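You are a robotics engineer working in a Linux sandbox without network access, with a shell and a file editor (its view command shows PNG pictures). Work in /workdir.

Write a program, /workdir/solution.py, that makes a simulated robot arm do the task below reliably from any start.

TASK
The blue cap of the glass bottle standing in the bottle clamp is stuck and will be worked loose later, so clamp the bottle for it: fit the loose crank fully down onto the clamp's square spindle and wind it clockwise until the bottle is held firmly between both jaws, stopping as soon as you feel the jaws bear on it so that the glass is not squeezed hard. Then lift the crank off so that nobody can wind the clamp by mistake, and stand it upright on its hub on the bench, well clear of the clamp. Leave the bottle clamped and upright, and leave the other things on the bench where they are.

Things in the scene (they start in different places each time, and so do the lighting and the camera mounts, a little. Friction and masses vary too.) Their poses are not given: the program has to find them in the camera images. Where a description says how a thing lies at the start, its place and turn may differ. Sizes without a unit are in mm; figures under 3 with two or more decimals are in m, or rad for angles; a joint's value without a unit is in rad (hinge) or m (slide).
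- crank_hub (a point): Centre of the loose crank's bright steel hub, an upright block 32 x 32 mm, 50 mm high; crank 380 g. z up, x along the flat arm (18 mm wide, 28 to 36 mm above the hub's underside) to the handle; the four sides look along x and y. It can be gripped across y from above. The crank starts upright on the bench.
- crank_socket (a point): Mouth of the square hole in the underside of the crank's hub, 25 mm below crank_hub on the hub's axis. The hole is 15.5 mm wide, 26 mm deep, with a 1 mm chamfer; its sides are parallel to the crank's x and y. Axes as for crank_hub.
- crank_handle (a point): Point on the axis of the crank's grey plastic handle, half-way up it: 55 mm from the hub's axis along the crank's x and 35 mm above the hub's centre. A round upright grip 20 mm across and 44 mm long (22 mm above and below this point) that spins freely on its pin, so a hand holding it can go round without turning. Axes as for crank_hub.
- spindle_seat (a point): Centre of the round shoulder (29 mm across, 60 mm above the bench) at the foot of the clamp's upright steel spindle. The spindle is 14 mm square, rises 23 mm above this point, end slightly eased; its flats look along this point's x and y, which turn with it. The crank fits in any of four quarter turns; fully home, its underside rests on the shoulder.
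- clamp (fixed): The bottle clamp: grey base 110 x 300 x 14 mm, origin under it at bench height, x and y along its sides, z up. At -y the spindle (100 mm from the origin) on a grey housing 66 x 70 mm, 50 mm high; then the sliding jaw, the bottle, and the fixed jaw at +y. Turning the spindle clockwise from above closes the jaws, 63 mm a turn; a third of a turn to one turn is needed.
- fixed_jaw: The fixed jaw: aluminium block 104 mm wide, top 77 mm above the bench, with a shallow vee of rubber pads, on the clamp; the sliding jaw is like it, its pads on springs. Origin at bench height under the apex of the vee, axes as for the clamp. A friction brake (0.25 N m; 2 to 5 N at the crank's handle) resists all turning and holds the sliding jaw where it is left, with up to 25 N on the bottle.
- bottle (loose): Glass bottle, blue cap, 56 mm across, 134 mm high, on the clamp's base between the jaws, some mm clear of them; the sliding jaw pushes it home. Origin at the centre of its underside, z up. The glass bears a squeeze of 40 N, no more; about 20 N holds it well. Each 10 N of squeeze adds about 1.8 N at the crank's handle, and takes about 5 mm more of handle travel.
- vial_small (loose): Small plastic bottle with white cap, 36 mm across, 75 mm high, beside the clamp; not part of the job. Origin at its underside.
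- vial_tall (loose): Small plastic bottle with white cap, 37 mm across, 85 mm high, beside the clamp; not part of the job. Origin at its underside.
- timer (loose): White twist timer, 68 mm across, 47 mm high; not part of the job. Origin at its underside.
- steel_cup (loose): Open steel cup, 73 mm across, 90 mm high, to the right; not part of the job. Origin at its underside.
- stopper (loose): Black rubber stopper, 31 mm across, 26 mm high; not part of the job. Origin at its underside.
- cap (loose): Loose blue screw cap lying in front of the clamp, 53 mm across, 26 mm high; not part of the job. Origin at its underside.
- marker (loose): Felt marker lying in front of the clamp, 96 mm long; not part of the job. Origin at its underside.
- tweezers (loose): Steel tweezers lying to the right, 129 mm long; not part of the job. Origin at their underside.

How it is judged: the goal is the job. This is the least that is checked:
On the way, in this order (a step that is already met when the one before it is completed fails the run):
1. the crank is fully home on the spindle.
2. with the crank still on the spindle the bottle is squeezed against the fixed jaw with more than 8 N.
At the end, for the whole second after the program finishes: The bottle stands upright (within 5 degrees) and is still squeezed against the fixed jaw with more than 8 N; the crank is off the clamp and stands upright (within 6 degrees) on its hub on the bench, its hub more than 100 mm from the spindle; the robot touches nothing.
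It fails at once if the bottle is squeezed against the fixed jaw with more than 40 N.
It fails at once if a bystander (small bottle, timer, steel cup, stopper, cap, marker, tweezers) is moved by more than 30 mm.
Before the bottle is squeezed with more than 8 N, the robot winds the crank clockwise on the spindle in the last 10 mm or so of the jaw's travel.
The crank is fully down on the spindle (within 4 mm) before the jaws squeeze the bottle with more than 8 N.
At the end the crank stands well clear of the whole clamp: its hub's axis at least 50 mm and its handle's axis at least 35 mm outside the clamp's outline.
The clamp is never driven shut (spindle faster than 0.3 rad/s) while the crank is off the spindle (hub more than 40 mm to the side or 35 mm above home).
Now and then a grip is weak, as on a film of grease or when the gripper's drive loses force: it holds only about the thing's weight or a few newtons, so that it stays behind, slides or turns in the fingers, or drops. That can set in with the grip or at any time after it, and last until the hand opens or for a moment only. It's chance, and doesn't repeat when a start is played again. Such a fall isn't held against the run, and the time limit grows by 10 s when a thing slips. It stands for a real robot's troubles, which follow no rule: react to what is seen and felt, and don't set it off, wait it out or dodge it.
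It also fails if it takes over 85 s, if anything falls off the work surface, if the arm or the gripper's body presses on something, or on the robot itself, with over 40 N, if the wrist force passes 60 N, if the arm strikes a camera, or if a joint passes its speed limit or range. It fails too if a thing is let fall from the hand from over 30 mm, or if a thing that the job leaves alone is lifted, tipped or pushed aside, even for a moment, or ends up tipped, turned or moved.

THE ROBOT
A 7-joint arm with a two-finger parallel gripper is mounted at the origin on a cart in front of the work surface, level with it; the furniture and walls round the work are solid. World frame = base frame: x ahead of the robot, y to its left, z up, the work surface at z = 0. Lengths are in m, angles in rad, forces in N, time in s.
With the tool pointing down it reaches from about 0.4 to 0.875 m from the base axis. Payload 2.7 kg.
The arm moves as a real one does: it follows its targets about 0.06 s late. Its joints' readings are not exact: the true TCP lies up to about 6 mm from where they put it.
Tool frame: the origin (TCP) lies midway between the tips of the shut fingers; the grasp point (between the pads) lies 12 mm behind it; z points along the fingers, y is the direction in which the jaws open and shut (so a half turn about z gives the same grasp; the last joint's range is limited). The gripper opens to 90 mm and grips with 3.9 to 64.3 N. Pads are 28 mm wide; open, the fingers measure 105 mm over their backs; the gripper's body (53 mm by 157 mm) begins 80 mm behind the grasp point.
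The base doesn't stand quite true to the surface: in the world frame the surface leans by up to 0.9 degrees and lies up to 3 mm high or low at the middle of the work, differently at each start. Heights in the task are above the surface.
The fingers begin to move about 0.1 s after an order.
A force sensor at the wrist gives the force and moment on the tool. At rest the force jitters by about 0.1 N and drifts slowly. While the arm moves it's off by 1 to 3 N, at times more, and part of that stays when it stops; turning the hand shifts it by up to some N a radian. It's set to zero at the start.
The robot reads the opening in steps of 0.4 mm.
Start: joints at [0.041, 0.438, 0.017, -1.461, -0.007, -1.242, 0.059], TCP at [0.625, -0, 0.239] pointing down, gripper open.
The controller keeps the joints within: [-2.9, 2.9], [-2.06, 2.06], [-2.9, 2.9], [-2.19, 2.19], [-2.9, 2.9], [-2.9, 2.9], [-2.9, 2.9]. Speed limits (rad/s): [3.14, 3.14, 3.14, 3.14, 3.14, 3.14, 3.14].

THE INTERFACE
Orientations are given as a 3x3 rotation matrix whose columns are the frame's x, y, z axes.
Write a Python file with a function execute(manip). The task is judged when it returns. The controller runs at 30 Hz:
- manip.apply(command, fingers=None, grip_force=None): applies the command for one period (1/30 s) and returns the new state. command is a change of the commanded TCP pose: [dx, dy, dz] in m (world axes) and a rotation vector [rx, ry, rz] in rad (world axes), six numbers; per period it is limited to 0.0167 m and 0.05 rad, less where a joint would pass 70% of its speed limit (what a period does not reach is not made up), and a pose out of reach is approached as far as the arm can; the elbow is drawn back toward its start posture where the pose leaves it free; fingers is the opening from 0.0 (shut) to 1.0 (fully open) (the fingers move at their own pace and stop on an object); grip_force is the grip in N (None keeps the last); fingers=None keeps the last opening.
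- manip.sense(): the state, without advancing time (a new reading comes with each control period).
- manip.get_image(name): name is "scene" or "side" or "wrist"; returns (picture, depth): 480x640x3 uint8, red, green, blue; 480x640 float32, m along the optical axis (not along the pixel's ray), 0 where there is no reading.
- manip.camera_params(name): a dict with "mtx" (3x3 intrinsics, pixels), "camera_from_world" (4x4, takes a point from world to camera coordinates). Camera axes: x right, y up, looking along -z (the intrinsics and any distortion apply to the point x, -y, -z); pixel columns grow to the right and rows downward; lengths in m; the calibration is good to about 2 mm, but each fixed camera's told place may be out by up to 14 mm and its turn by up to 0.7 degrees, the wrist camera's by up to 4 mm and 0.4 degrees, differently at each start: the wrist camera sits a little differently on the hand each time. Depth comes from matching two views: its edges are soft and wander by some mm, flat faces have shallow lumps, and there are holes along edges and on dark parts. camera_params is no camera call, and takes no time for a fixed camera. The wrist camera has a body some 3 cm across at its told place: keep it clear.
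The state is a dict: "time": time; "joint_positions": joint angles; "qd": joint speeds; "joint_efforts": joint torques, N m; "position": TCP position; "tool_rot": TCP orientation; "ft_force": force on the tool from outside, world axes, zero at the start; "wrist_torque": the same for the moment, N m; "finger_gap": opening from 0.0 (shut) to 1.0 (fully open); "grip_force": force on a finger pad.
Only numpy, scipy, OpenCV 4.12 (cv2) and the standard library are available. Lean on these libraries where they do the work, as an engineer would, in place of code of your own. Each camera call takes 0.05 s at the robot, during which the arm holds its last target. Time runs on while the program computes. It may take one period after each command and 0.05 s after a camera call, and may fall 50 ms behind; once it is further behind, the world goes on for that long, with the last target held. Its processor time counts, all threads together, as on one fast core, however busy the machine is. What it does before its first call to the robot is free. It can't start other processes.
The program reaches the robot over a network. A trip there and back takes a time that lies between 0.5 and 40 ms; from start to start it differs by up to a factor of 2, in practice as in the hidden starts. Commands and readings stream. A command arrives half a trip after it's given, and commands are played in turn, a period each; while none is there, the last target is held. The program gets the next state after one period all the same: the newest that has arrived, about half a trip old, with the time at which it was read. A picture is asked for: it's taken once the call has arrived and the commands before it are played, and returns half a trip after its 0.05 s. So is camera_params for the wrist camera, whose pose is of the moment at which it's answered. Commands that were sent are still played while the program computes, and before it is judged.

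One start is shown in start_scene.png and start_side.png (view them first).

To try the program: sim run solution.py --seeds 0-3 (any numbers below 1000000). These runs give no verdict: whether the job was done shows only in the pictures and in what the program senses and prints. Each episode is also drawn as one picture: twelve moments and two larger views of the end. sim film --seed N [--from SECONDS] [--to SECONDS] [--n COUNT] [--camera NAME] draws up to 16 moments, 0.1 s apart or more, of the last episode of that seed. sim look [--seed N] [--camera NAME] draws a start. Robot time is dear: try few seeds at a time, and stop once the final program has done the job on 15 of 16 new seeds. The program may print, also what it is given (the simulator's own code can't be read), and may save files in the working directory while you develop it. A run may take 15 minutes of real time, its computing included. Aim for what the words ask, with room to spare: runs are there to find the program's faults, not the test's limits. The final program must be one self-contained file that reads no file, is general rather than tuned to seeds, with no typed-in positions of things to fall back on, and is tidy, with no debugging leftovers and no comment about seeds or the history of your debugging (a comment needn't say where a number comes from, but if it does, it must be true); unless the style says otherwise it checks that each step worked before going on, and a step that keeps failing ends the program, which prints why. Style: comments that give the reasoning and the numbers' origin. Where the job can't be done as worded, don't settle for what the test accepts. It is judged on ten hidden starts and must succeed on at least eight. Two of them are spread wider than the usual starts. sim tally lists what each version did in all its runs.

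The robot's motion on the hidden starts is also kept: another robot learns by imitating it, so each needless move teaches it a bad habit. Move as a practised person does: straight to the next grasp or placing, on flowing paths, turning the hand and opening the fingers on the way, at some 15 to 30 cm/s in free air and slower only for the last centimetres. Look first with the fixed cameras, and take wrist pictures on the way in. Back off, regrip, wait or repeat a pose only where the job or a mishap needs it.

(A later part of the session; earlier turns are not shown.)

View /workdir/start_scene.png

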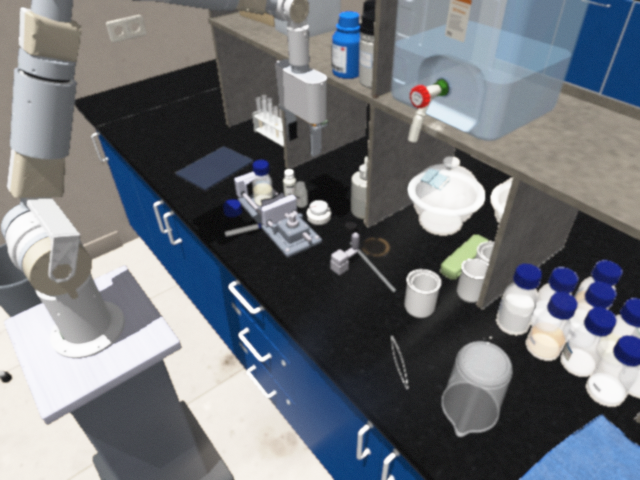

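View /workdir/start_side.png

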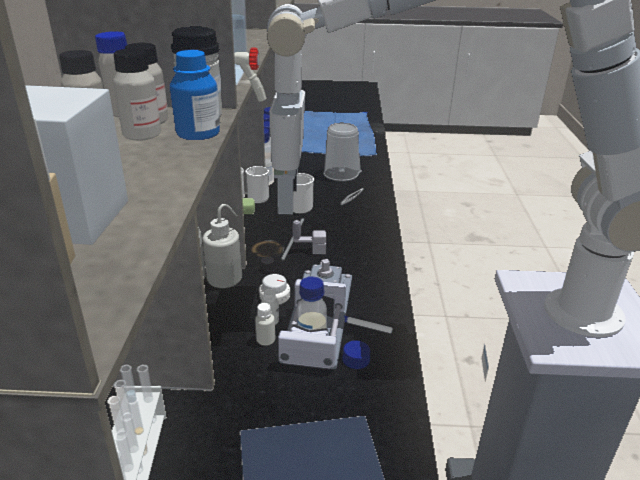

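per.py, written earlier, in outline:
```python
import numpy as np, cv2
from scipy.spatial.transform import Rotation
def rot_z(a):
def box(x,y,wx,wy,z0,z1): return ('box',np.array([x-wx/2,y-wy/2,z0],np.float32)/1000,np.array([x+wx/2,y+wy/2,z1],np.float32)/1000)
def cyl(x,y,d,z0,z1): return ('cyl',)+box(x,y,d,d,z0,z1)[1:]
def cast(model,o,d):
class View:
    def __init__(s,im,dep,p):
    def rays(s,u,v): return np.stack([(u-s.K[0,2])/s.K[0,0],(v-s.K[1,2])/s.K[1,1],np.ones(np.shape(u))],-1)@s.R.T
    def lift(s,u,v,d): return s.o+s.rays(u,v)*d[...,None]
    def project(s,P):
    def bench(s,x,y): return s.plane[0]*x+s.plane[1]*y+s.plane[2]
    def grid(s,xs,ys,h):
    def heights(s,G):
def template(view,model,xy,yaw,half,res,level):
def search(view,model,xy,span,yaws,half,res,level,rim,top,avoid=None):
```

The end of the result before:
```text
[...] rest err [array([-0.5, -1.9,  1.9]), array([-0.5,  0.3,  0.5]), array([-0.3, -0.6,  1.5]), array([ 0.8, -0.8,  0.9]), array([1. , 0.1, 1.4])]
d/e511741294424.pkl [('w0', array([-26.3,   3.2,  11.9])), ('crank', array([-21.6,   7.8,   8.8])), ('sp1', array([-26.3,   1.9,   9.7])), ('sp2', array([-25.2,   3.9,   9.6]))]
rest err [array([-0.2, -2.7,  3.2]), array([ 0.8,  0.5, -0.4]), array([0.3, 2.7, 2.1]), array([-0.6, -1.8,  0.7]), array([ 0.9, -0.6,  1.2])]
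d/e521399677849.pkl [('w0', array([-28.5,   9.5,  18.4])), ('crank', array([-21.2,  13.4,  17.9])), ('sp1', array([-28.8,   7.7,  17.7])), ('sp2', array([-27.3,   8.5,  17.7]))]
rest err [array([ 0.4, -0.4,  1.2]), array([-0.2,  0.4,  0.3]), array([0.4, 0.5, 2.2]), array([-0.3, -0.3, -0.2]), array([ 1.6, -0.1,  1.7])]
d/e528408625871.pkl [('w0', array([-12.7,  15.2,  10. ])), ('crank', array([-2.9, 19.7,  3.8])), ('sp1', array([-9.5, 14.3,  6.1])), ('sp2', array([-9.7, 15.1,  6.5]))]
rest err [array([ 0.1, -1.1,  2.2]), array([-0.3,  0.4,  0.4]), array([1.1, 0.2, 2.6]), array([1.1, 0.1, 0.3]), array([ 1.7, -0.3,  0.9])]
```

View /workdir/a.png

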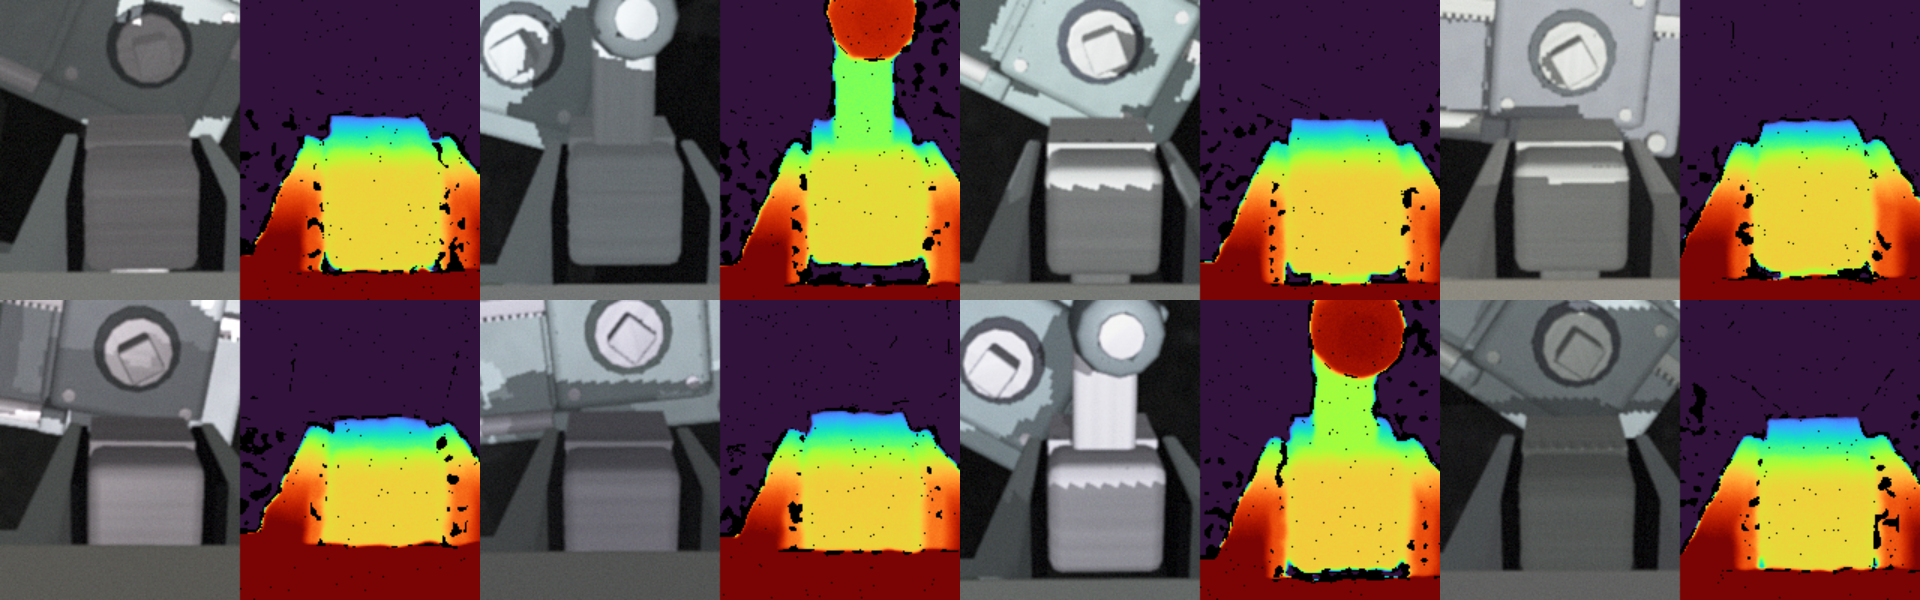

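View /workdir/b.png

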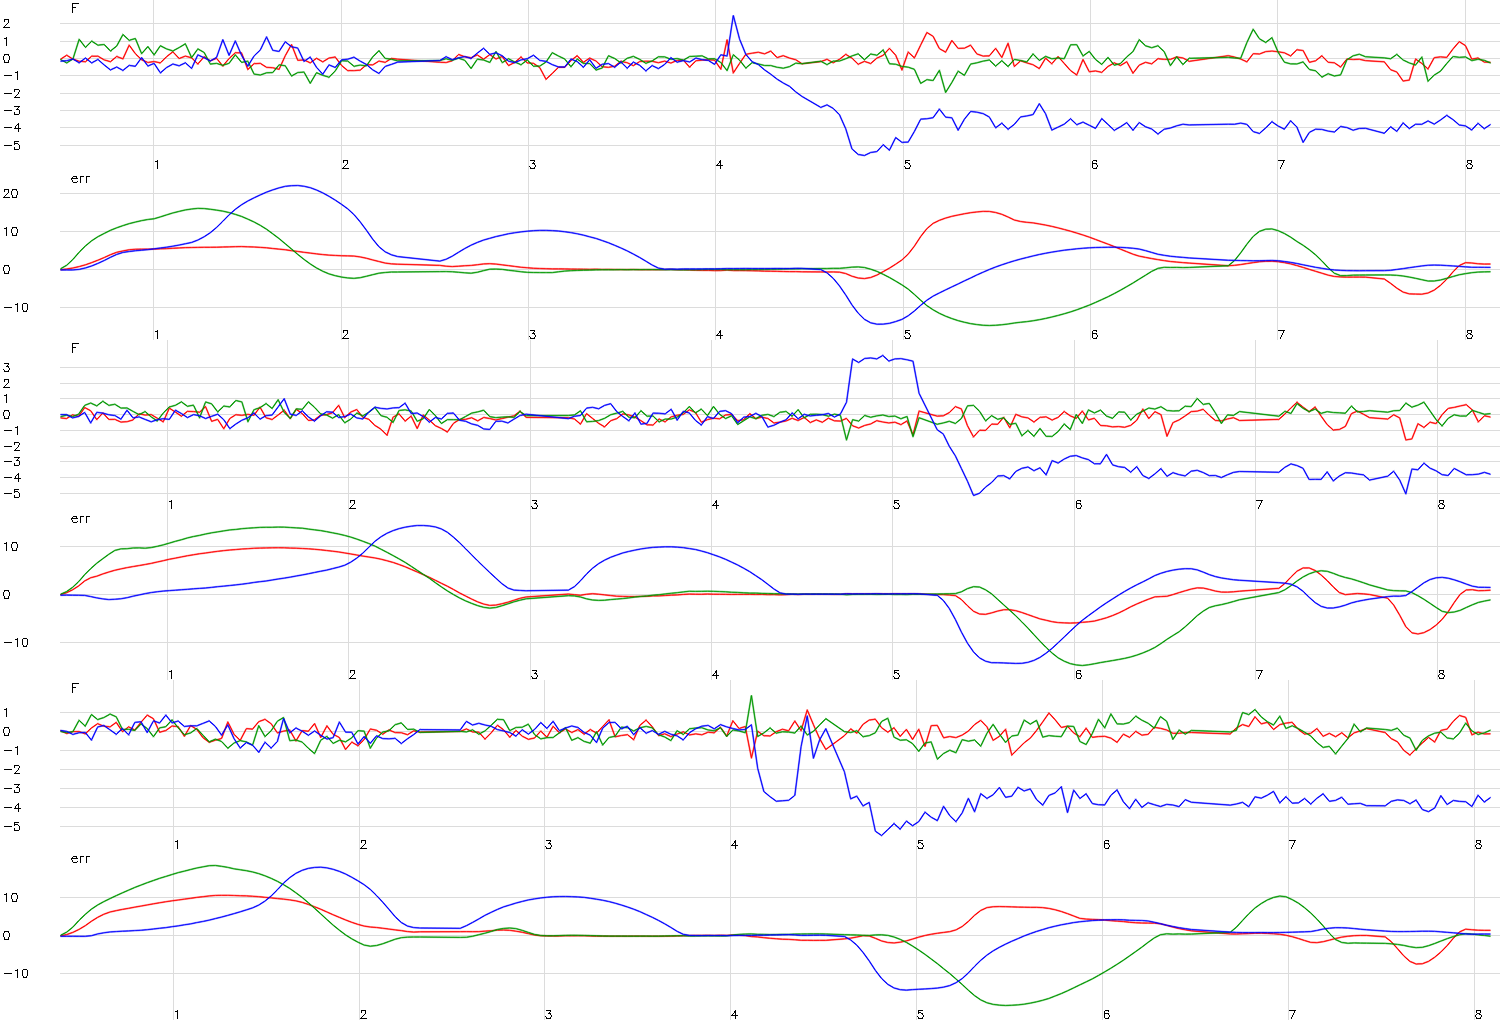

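```bash
cd /workdir; cat > v7.py <<'E'
from per import *
import pickle,glob
out=[]
for n,f in enumerate(sorted(glob.glob('d/c*.pkl'))):
    o=pickle.load(open(f,'rb'));(im,dep),p=o['wrist'];v=View(im,dep,p);s=o['s']
    vv,uu=np.mgrid[:480,:640];P=((v.lift(uu,vv,dep)-s['position'])@s['tool_rot'])[dep>0]*1000
    P=P[(P[:,2]<15)&(P[:,2]>-100)]
    if n<3:
        r=[]
        for a,b in((1,2),(0,2),(1,0)):
            I=np.zeros((480,640,3),np.uint8);c=3-a-b
            col=cv2.applyColorMap(np.clip((P[:,c]-[-20,-80,-80][c])/[50,160,90][c]*255,0,255).astype(np.uint8)[:,None],cv2.COLORMAP_TURBO)[:,0]
            i=np.clip((P[:,b]*4+(400 if b==2 else 240)).astype(int),0,479);j=np.clip((P[:,a]*4+320).astype(int),0,639);I[i,j]=col;I[::40,::4]=255;I[::4,::40]=255;r.append(I)
        out.append(np.hstack(r))
    if n==0: print((v.o-s['position'])@s['tool_rot'])
cv2.imwrite('a.png',np.vstack(out))
E
python3 v7.py
cat >> per.py <<'E'
def refine(view,model,R,t,dofs,centre,radius,floor,ceiling,keep=None,iters=6,stride=1):
    (u,v),z=view.project(t+R@centre);r=radius*view.K[0,0]/z
    vv,uu=np.mgrid[max(int(v-r),0):min(int(v+r),480):stride,max(int(u-r),0):min(int(u+r),640):stride]
    rays=view.rays(uu,vv);dep=view.dep[vv,uu];up=R[:,2].copy();h0=(view.o-t)@up;dz=(rays@up).astype(np.float32)
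    seen=h0+dz*dep;w=(dep>0)&(seen<ceiling)
    w=cv2.erode((w|(dep==0)).astype(np.uint8),np.ones((3,3)))>0
    w&=dep>0
    if keep is not None: w&=keep(view.o+rays*dep[...,None])
    w=w.astype(np.float32);seen=np.maximum(seen,floor).astype(np.float32)
    blur=lambda a:cv2.GaussianBlur(a*w,(0,0),1.5)
    def moved(R,t,q):
        full=np.zeros(6);full[dofs]=q
        return R@Rotation.from_rotvec(full[3:]).as_matrix(),t+R@full[:3]
    def res(R,t):
        d=cast(model,(view.o-t)@R,np.moveaxis(rays@R,-1,0))
        return blur(np.maximum(h0+dz*d,floor).astype(np.float32)-seen)[w>0]
    px=z/view.K[0,0]*stride;h=np.array([px]*3+[px/radius*2]*3)[dofs]
    for _ in range(iters):
        e=res(R,t);J=np.array([(res(*moved(R,t,q))-res(*moved(R,t,-q)))/2 for q in np.diag(h)]).T
        k=1/np.sqrt(1+(e/.004)**2)
        q=-np.linalg.lstsq(J*k[:,None],e*k,rcond=None)[0];q=np.clip(q*1.2,-4,4)
        R,t=moved(R,t,q*h)
        if abs(q).max()<.15: break
    return R,t,np.abs(res(R,t)).mean(),w.mean()
SPINDLE=[box(0,0,14,14,60,83),cyl(0,0,29,0,60),cyl(0,0,64,0,50)]
def frame(v,xy,yaw):
    n=np.r_[-v.plane[:2],1];n/=np.linalg.norm(n)
    return Rotation.from_rotvec(np.cross([0,0,1],n)).as_matrix()@rot_z(yaw),np.r_[xy,v.bench(*xy)]
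def yaw_of(R): return np.arctan2(R[1,0],R[0,0])
def flats(v,R,t):
    g=np.log(cv2.cvtColor(v.im,cv2.COLOR_RGB2GRAY).astype(np.float32)+10)
    a,b=np.meshgrid(np.arange(-6,6.1,.5)/1000,np.arange(4.5,10.6,.25)/1000)
    offs=np.radians(np.arange(-10,10.1,.5));sc=[]
    for d in offs:
        s=0
        for k in range(4):
            P=np.stack([a,b,a*0+.083],-1)@(R@rot_z(d+k*np.pi/2)).T+t
            prof=cv2.remap(g,v.project(P)[0].astype(np.float32),None,cv2.INTER_CUBIC).mean(1)
            s+=(np.diff(prof)**2).sum()
        sc.append(s)
    return offs[np.argmax(sc)],max(sc)/min(sc)
E
cat > t2.py <<'E'
from per import *
import pickle,glob,time
for f in sorted(glob.glob('d/e*.pkl')):
    o=pickle.load(open(f,'rb'));S=o['shots'];print(f)
    for n in('w0','sp1','sp2','sp3'):
        v=View(*S[n][:3]);t0=time.time();yaws=np.radians(np.arange(0,90,15.))
        xy,yaw,c=best(*search(v,SPINDLE,o['c'][0],(.025,.025),yaws,.036,.0012,.07,0,.092),yaws);t1=time.time()
        R,t=frame(v,xy,yaw);R,t,e,w=refine(v,SPINDLE,R,t,[0,1,2,5],[0,0,.07],.022,.048,.095);t2=time.time()
        d,q=flats(v,R,t)
        top=t+R[:,2]*.083
        s=S[n][3];tl=Rotation.from_matrix(s['tool_rot']).as_euler('xyz',True)
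        print('  ',n,(top*1000).round(1),'dz %.1f yaw %.1f rgb %.1f q %.1f e %.2f w %.2f c %.3f'%((t[2]-v.bench(*t[:2]))*1000,np.degrees(yaw_of(R))%90,np.degrees(yaw_of(R)+d)%90,q,e*1000,w,c),np.round([t1-t0,t2-t1,time.time()-t2],3),tl.round(2))
E
python3 t2.py
```

View /workdir/a.png

```text
[ 0.06951532 -0.0064156  -0.17936854]
d/e471782751294.pkl
   w0 [488.5 -27.2  83.3] dz -0.2 yaw 19.0 rgb 9.5 q 1.6 e 0.57 w 0.74 c 0.059 [0.107 0.022 0.02 ] [-1.8e+02  9.0e-02  0.0e+00]
   sp1 [488.6 -27.8  80.3] dz -0.3 yaw 23.3 rgb 26.3 q 1.6 e 0.67 w 0.99 c 0.013 [0.079 0.032 0.019] [-179.96   -0.31   11.95]
   sp2 [489.5 -27.5  80.7] dz -0.3 yaw 27.3 rgb 27.8 q 1.1 e 0.72 w 0.99 c 0.011 [0.078 0.023 0.019] [-1.7999e+02  7.0000e-02  1.1850e+01]
   sp3 [489.5 -27.4  80.9] dz -0.5 yaw 24.1 rgb 14.1 q 1.3 e 0.86 w 0.99 c 0.014 [0.078 0.028 0.02 ] [ 1.7997e+02 -1.2000e-01  1.1970e+01]
d/e474798454397.pkl
   w0 [511.3 -82.8  86. ] dz -0.0 yaw 34.2 rgb 38.7 q 1.8 e 1.10 w 0.93 c 0.028 [0.08  0.014 0.019] [-1.8e+02  1.0e-01  0.0e+00]
   sp1 [512.3 -82.7  85.2] dz -0.0 yaw 35.7 rgb 38.2 q 1.6 e 0.61 w 1.00 c 0.015 [0.081 0.018 0.019] [179.96  -0.28   8.61]
   sp2 [512.  -83.9  85.6] dz -0.0 yaw 37.5 rgb 37.5 q 1.6 e 0.68 w 0.99 c 0.015 [0.081 0.034 0.019] [-1.7994e+02  5.0000e-02  8.8900e+00]
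   sp3 [512.7 -83.1  85.4] dz -0.2 yaw 39.9 rgb 38.9 q 1.9 e 0.65 w 0.99 c 0.017 [0.081 0.028 0.019] [179.97  -0.24   8.58]
d/e478044165729.pkl
   w0 [532.7 -27.   80.8] dz -0.3 yaw 27.8 rgb 35.3 q 2.1 e 0.80 w 0.99 c 0.014 [0.083 0.011 0.019] [-1.8e+02  1.0e-01 -0.0e+00]
   sp1 [533.9 -27.3  79.5] dz -0.1 yaw 33.8 rgb 36.8 q 1.9 e 0.74 w 0.99 c 0.012 [0.082 0.033 0.019] [-1.7999e+02 -1.1000e-01  1.5610e+01]
   sp2 [534.6 -27.2  79.8] dz 0.1 yaw 32.1 rgb 37.1 q 2.2 e 0.68 w 0.99 c 0.012 [0.083 0.023 0.019] [179.91  -0.24  15.42]
   sp3 [534.5 -27.1  80.3] dz 0.2 yaw 39.2 rgb 37.2 q 1.6 e 0.58 w 0.99 c 0.015 [0.084 0.037 0.019] [-1.7997e+02 -1.3000e-01  1.5530e+01]
d/e478635152533.pkl
   w0 [547.8  30.2  83.3] dz -0.7 yaw 30.1 rgb 26.1 q 1.4 e 1.33 w 1.00 c 0.014 [0.084 0.018 0.019] [-1.8e+02  1.0e-01 -0.0e+00]
   sp1 [548.1  30.   81.1] dz -0.3 yaw 29.5 rgb 30.5 q 1.9 e 0.72 w 1.00 c 0.012 [0.082 0.023 0.019] [-1.7998e+02 -9.0000e-02  2.9000e-01]
   sp2 [548.1  29.2  81.7] dz -0.2 yaw 30.5 rgb 30.0 q 2.0 e 0.63 w 0.99 c 0.012 [0.082 0.023 0.019] [-1.8e+02 -5.0e-02 -1.6e-01]
   sp3 [548.2  29.8  82.1] dz -0.2 yaw 27.7 rgb 30.7 q 2.7 e 0.68 w 1.00 c 0.017 [0.088 0.048 0.037] [ 1.7995e+02 -2.0000e-01 -2.0000e-02]
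d/e509666108050.pkl
   w0 [578.5  -8.6  80.6] dz 0.1 yaw 31.3 rgb 29.3 q 1.8 e 0.83 w 0.99 c 0.015 [0.085 0.017 0.021] [-1.8e+02  1.0e-01 -0.0e+00]
   sp1 [580.6  -7.9  79.3] dz -0.0 yaw 31.0 rgb 30.0 q 1.8 e 0.65 w 1.00 c 0.010 [0.087 0.03  0.021] [-1.80e+02 -7.00e-02  3.48e+00]
   sp2 [580.3  -8.1  79.9] dz 0.1 yaw 31.2 rgb 31.2 q 1.6 e 0.60 w 1.00 c 0.012 [0.085 0.025 0.021] [ 1.7998e+02 -1.2000e-01  3.5600e+00]
   sp3 [580.6  -7.7  79.7] dz -0.2 yaw 31.2 rgb 32.2 q 1.6 e 0.83 w 0.99 c 0.019 [0.082 0.033 0.019] [-179.9    -0.22    3.43]
d/e511741294424.pkl
   w0 [513.   -9.3  81.9] dz 0.5 yaw 31.5 rgb 27.5 q 1.5 e 0.65 w 0.85 c 0.029 [0.084 0.021 0.021] [-1.8e+02  1.0e-01 -0.0e+00]
   sp1 [514.6  -9.8  79.3] dz 0.1 yaw 33.7 rgb 35.2 q 2.8 e 0.71 w 0.99 c 0.011 [0.082 0.034 0.02 ] [-179.98   -0.19  -17.51]
   sp2 [515.1  -9.5  79.6] dz 0.0 yaw 38.3 rgb 34.8 q 2.0 e 0.66 w 1.00 c 0.014 [0.08  0.029 0.019] [ 1.7998e+02 -6.0000e-02 -1.8220e+01]
   sp3 [514.5  -9.4  80.2] dz 0.3 yaw 34.7 rgb 34.7 q 1.6 e 0.67 w 0.99 c 0.016 [0.086 0.034 0.019] [-1.7998e+02 -1.7000e-01 -1.8060e+01]
d/e521399677849.pkl
   w0 [580.1  47.4  85.9] dz 0.5 yaw 71.7 rgb 80.7 q 2.8 e 0.61 w 1.00 c 0.020 [0.108 0.023 0.029] [-1.7999e+02  1.0000e-01 -1.0000e-02]
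   sp1 [582.9  48.2  84.6] dz 0.2 yaw 77.3 rgb 79.8 q 2.1 e 0.69 w 0.99 c 0.014 [0.103 0.035 0.022] [-179.99   -0.2    26.54]
   sp2 [583.2  47.5  85.4] dz 0.1 yaw 79.8 rgb 78.8 q 2.1 e 0.66 w 1.00 c 0.012 [0.077 0.033 0.018] [-1.7995e+02  1.0000e-02  2.6710e+01]
   sp3 [583.3  47.   85.2] dz 0.1 yaw 77.9 rgb 79.9 q 2.3 e 0.71 w 0.99 c 0.015 [0.076 0.028 0.018] [179.93  -0.23  26.7 ]
d/e528408625871.pkl
   w0 [516.1 -30.   86. ] dz -0.0 yaw 7.6 rgb 88.6 q 3.0 e 1.13 w 0.97 c 0.014 [0.082 0.02  0.037] [-1.7999e+02  9.0000e-02 -0.0000e+00]
   sp1 [517.5 -30.1  84. ] dz 0.2 yaw 83.7 rgb 83.2 q 1.6 e 0.65 w 0.99 c 0.011 [0.094 0.028 0.018] [179.96  -0.25  27.48]
   sp2 [517.4 -29.4  83.9] dz -0.1 yaw 80.2 rgb 83.7 q 2.2 e 0.79 w 0.99 c 0.011 [0.077 0.034 0.019] [-1.7999e+02 -9.0000e-02  2.7720e+01]
   sp3 [517.7 -29.9  84.4] dz 0.1 yaw 82.9 rgb 84.4 q 2.1 e 0.64 w 0.99 c 0.014 [0.078 0.033 0.019] [ 1.7996e+02 -1.2000e-01  2.7610e+01]
```

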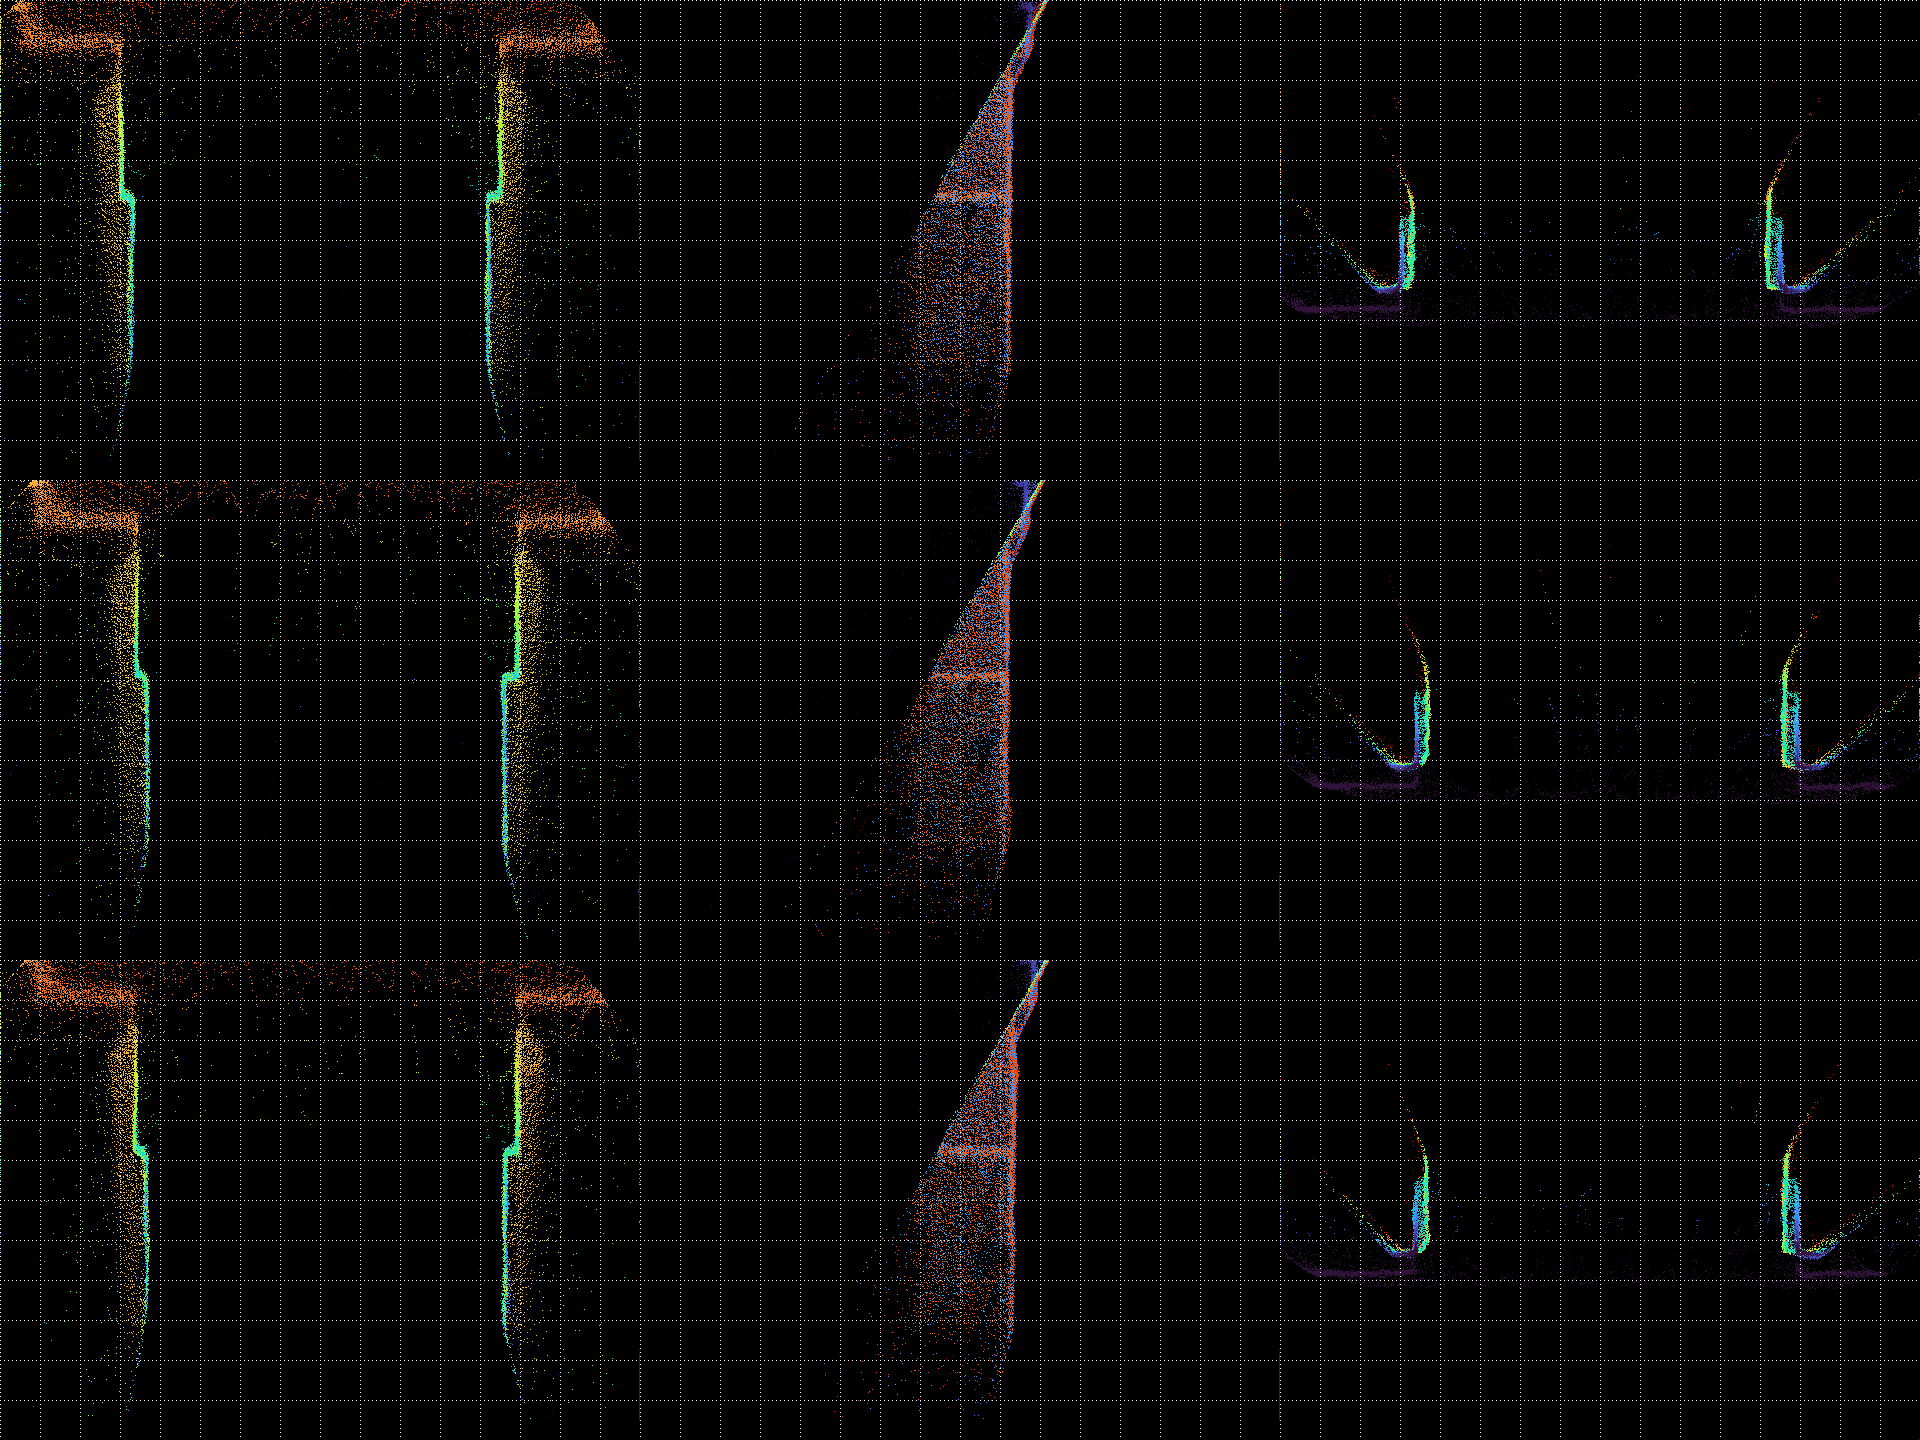

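```bash
cd /workdir; cat > t3.py <<'E'
from per import *
import pickle,glob,time
def cal(v,s):
    vv,uu=np.mgrid[240:380,100:560];d=v.dep[vv,uu];P=((v.lift(uu,vv,d)-s['position'])@s['tool_rot'])[d>0]*1000
    x,y,z=P.T;k=(z>-42)&(z<-20)&(x>-5)&(x<6)&(abs(y)<55)
    l,r=np.median(y[k&(y>35)]),np.median(y[k&(y<-35)]);y0=(l+r)/2
    k=(z>-65)&(z<-35)&(abs(y-y0)>51)&(abs(y-y0)<54)&(x>4)&(x<22);x0=np.median(x[k]);n=k.sum()
    k=(z>-60)&(z<-42)&(abs(y-y0)>46)&(abs(y-y0)<47.5)&(x<x0-5)&(x>-8);z0=np.median(z[k])
    return np.array([x0,y0,z0,l-r,n,k.sum()])
A=[]
for f in sorted(glob.glob('d/c*.pkl')):
    o=pickle.load(open(f,'rb'));(im,dep),p=o['wrist'];A.append(cal(View(im,dep,p),o['s']))
A=np.array(A);print(A.mean(0).round(2),A.std(0).round(2),A.min(0).round(1),A.max(0).round(1))
for f in sorted(glob.glob('d/e*.pkl')):
    o=pickle.load(open(f,'rb'));S=o['shots'];print(f,o['front'],[cal(View(*S[n][:3]),S[n][3]).round(1)[:3] for n in('w0','crank')])
    c=cal(View(*S['w0'][:3]),S['w0'][3])
    v=View(*S['crank'][:3]);R,t=frame(v,*o['k'][:2]);t0=time.time();R,t,e,w=refine(v,CRANK,R,t,[0,1,2,5],[.025,0,.05],.06,.015,.092,stride=2)
    s=S['held0'][3];print('  pre',((t-s['position'])@s['tool_rot']*1000).round(1),np.degrees(yaw_of(R)-yaw_of(s['tool_rot'])).round(1),'e %.2f dz %.1f'%(e*1000,1000*(t[2]-v.bench(*t[:2]))),round(time.time()-t0,3))
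    for n in('sp1','sp2','sp3'):
        v=View(*S[n][:3]);s=S[n][3];T=s['tool_rot'];p=s['position'];t0=time.time()
        R=T@np.diag([1,-1,-1.])@rot_z(0 if o['front'] else np.pi);t=p+T@[0,c[1]/1000,.017]
        R,t,e,w=refine(v,CRANK,R,t,[0,2,4],[.025*o['front'],0,.04],.05 if o['front'] else .035,-.006,.095,keep=lambda P:abs((P-t)@T[:,1])<.011,stride=2)
        g=np.log(cv2.cvtColor(v.im,cv2.COLOR_RGB2GRAY).astype(np.float32)+10)
        a,b=np.meshgrid(np.arange(-8,8.1,1)/1000,np.arange(-22,22.1,.2)/1000);prof=cv2.remap(g,v.project(np.stack([a,b,a*0+.049],-1)@R.T+t)[0].astype(np.float32),None,cv2.INTER_LINEAR).mean(1)
        d=np.gradient(prof);yy=b[:,0]*1000;l=yy[np.argmax(d*(yy<-12))];r=yy[np.argmin(d*(yy>12))]
        v0=cv2.remap(g,v.project(np.stack([a,b,a*0+.049],-1)@R.T+t)[0].astype(np.float32),None,cv2.INTER_LINEAR)
        print('  ',n,((t-p)@T*1000).round(1),'pitch %.1f'%np.degrees(R[:,2]@T[:,0]),'e %.2f w %.2f edges %.1f %.1f'%(e*1000,w,l,r),round(time.time()-t0,3))
E
python3 t3.py
```

```text
[ 1.317e+01  1.000e-02 -5.173e+01  8.948e+01  3.592e+02  5.039e+02] [ 1.77  1.58  1.59  0.38 41.29 72.03] [ 10.2  -3.3 -54.6  88.7 284.  353. ] [ 16.8   2.7 -47.9  90.3 446.  679. ]
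d/e471782751294.pkl False [array([ 14.3,   0.5, -54.4]), array([ 14.2,   0.3, -54.2])]
  pre [-1.   0.9 19.9] -180.7 e 0.63 dz -2.6 0.028
   sp1 [-1.5  0.5 18. ] pitch -0.9 e 0.33 w 0.23 edges -16.0 15.4 0.029
   sp2 [-1.6  0.5 17.9] pitch -0.7 e 0.34 w 0.22 edges -15.8 15.4 0.02
   sp3 [-1.7  0.5 18. ] pitch -0.5 e 0.30 w 0.22 edges -15.8 15.4 0.02
d/e474798454397.pkl True [array([ 11.6,   1.5, -52.4]), array([ 11.6,   1.6, -52.9])]
  pre [-1.3 -0.7 19.1] 0.3 e 0.46 dz -1.8 0.021
   sp1 [-1.4  1.5 20.6] pitch 1.0 e 3.00 w 0.18 edges -15.8 16.0 0.045
   sp2 [-0.7  1.5 20.7] pitch 0.5 e 2.79 w 0.18 edges -15.8 16.0 0.026
   sp3 [-0.7  1.5 20.8] pitch 0.4 e 2.97 w 0.18 edges -15.8 16.0 0.025
d/e478044165729.pkl False [array([ 10.6,   0.8, -50.5]), array([ 10.7,   1. , -49.8])]
  pre [-1.6 -1.1 18.8] -179.3 e 0.44 dz -1.5 0.019
   sp1 [-2.9  0.8 17.3] pitch 0.8 e 0.65 w 0.24 edges -15.6 15.8 0.026
   sp2 [-2.6  0.8 17.3] pitch 0.6 e 0.62 w 0.23 edges -15.6 15.8 0.029
   sp3 [-2.8  0.8 17.3] pitch 0.8 e 0.65 w 0.23 edges -15.8 16.0 0.03
d/e478635152533.pkl False [array([ 12.3,  -2.6, -53.1]), array([ 12.3,  -2.6, -53.2])]
  pre [-4.4 -1.  19.1] -179.7 e 0.44 dz -2.1 0.025
   sp1 [-3.6 -2.6 17.8] pitch 2.7 e 0.49 w 0.23 edges -15.6 15.8 0.025
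   sp2 [-3.8 -2.6 17.8] pitch 2.9 e 0.57 w 0.22 edges -15.6 15.8 0.03
   sp3 [-3.7 -2.6 17.9] pitch 2.8 e 0.50 w 0.22 edges -15.6 15.8 0.025
d/e509666108050.pkl False [array([ 16.7,   1.5, -50.6]), array([ 16.7,   1.3, -51.1])]
  pre [-2.7 -1.5 18.6] -178.9 e 0.35 dz -1.2 0.019
   sp1 [-2.3  1.5 17.3] pitch -0.0 e 0.34 w 0.19 edges -16.0 15.6 0.03
   sp2 [-2.3  1.5 17.3] pitch 0.1 e 0.39 w 0.19 edges -16.2 15.6 0.02
   sp3 [-2.1  1.5 17.3] pitch -0.3 e 0.42 w 0.19 edges -16.0 15.6 0.021
d/e511741294424.pkl False [array([ 14.6,   0.3, -48.2]), array([ 14.6,   0.4, -47.6])]
  pre [-2.5  0.6 18. ] 182.3 e 0.54 dz -1.5 0.02
   sp1 [ 0.2  0.3 17.1] pitch -3.8 e 0.34 w 0.20 edges -15.8 15.4 0.017
   sp2 [ 0.1  0.3 17.3] pitch -3.9 e 0.30 w 0.19 edges -15.6 15.6 0.016
   sp3 [ 0.3  0.3 17.3] pitch -4.0 e 0.32 w 0.20 edges -15.8 15.6 0.017
d/e521399677849.pkl True [array([ 13.3,   1.6, -53. ]), array([ 13.2,   1.4, -52.8])]
  pre [-0.2 -0.8 18.8] 0.5 e 0.43 dz -1.5 0.021
   sp1 [ 0.1  1.6 16.9] pitch -0.1 e 2.49 w 0.18 edges -15.8 16.0 0.011
   sp2 [ 0.1  1.6 16.9] pitch -0.1 e 2.27 w 0.19 edges -15.8 16.0 0.012
   sp3 [ 0.6  1.6 17.3] pitch -0.5 e 2.79 w 0.19 edges -15.8 16.0 0.034
d/e528408625871.pkl False [array([ 13.5,  -0.9, -52. ]), array([ 13.6,  -0.8, -52.7])]
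  pre [-1.9  0.4 20. ] -180.7 e 0.61 dz -2.6 0.02
   sp1 [-2.2 -0.9 18.2] pitch -4.0 e 0.28 w 0.22 edges -15.8 15.8 0.022
   sp2 [-2.1 -0.9 18.2] pitch -4.1 e 0.30 w 0.21 edges -15.6 15.8 0.019
   sp3 [-2.2 -0.9 18.2] pitch -4.2 e 0.34 w 0.22 edges -15.8 15.8 0.02
```

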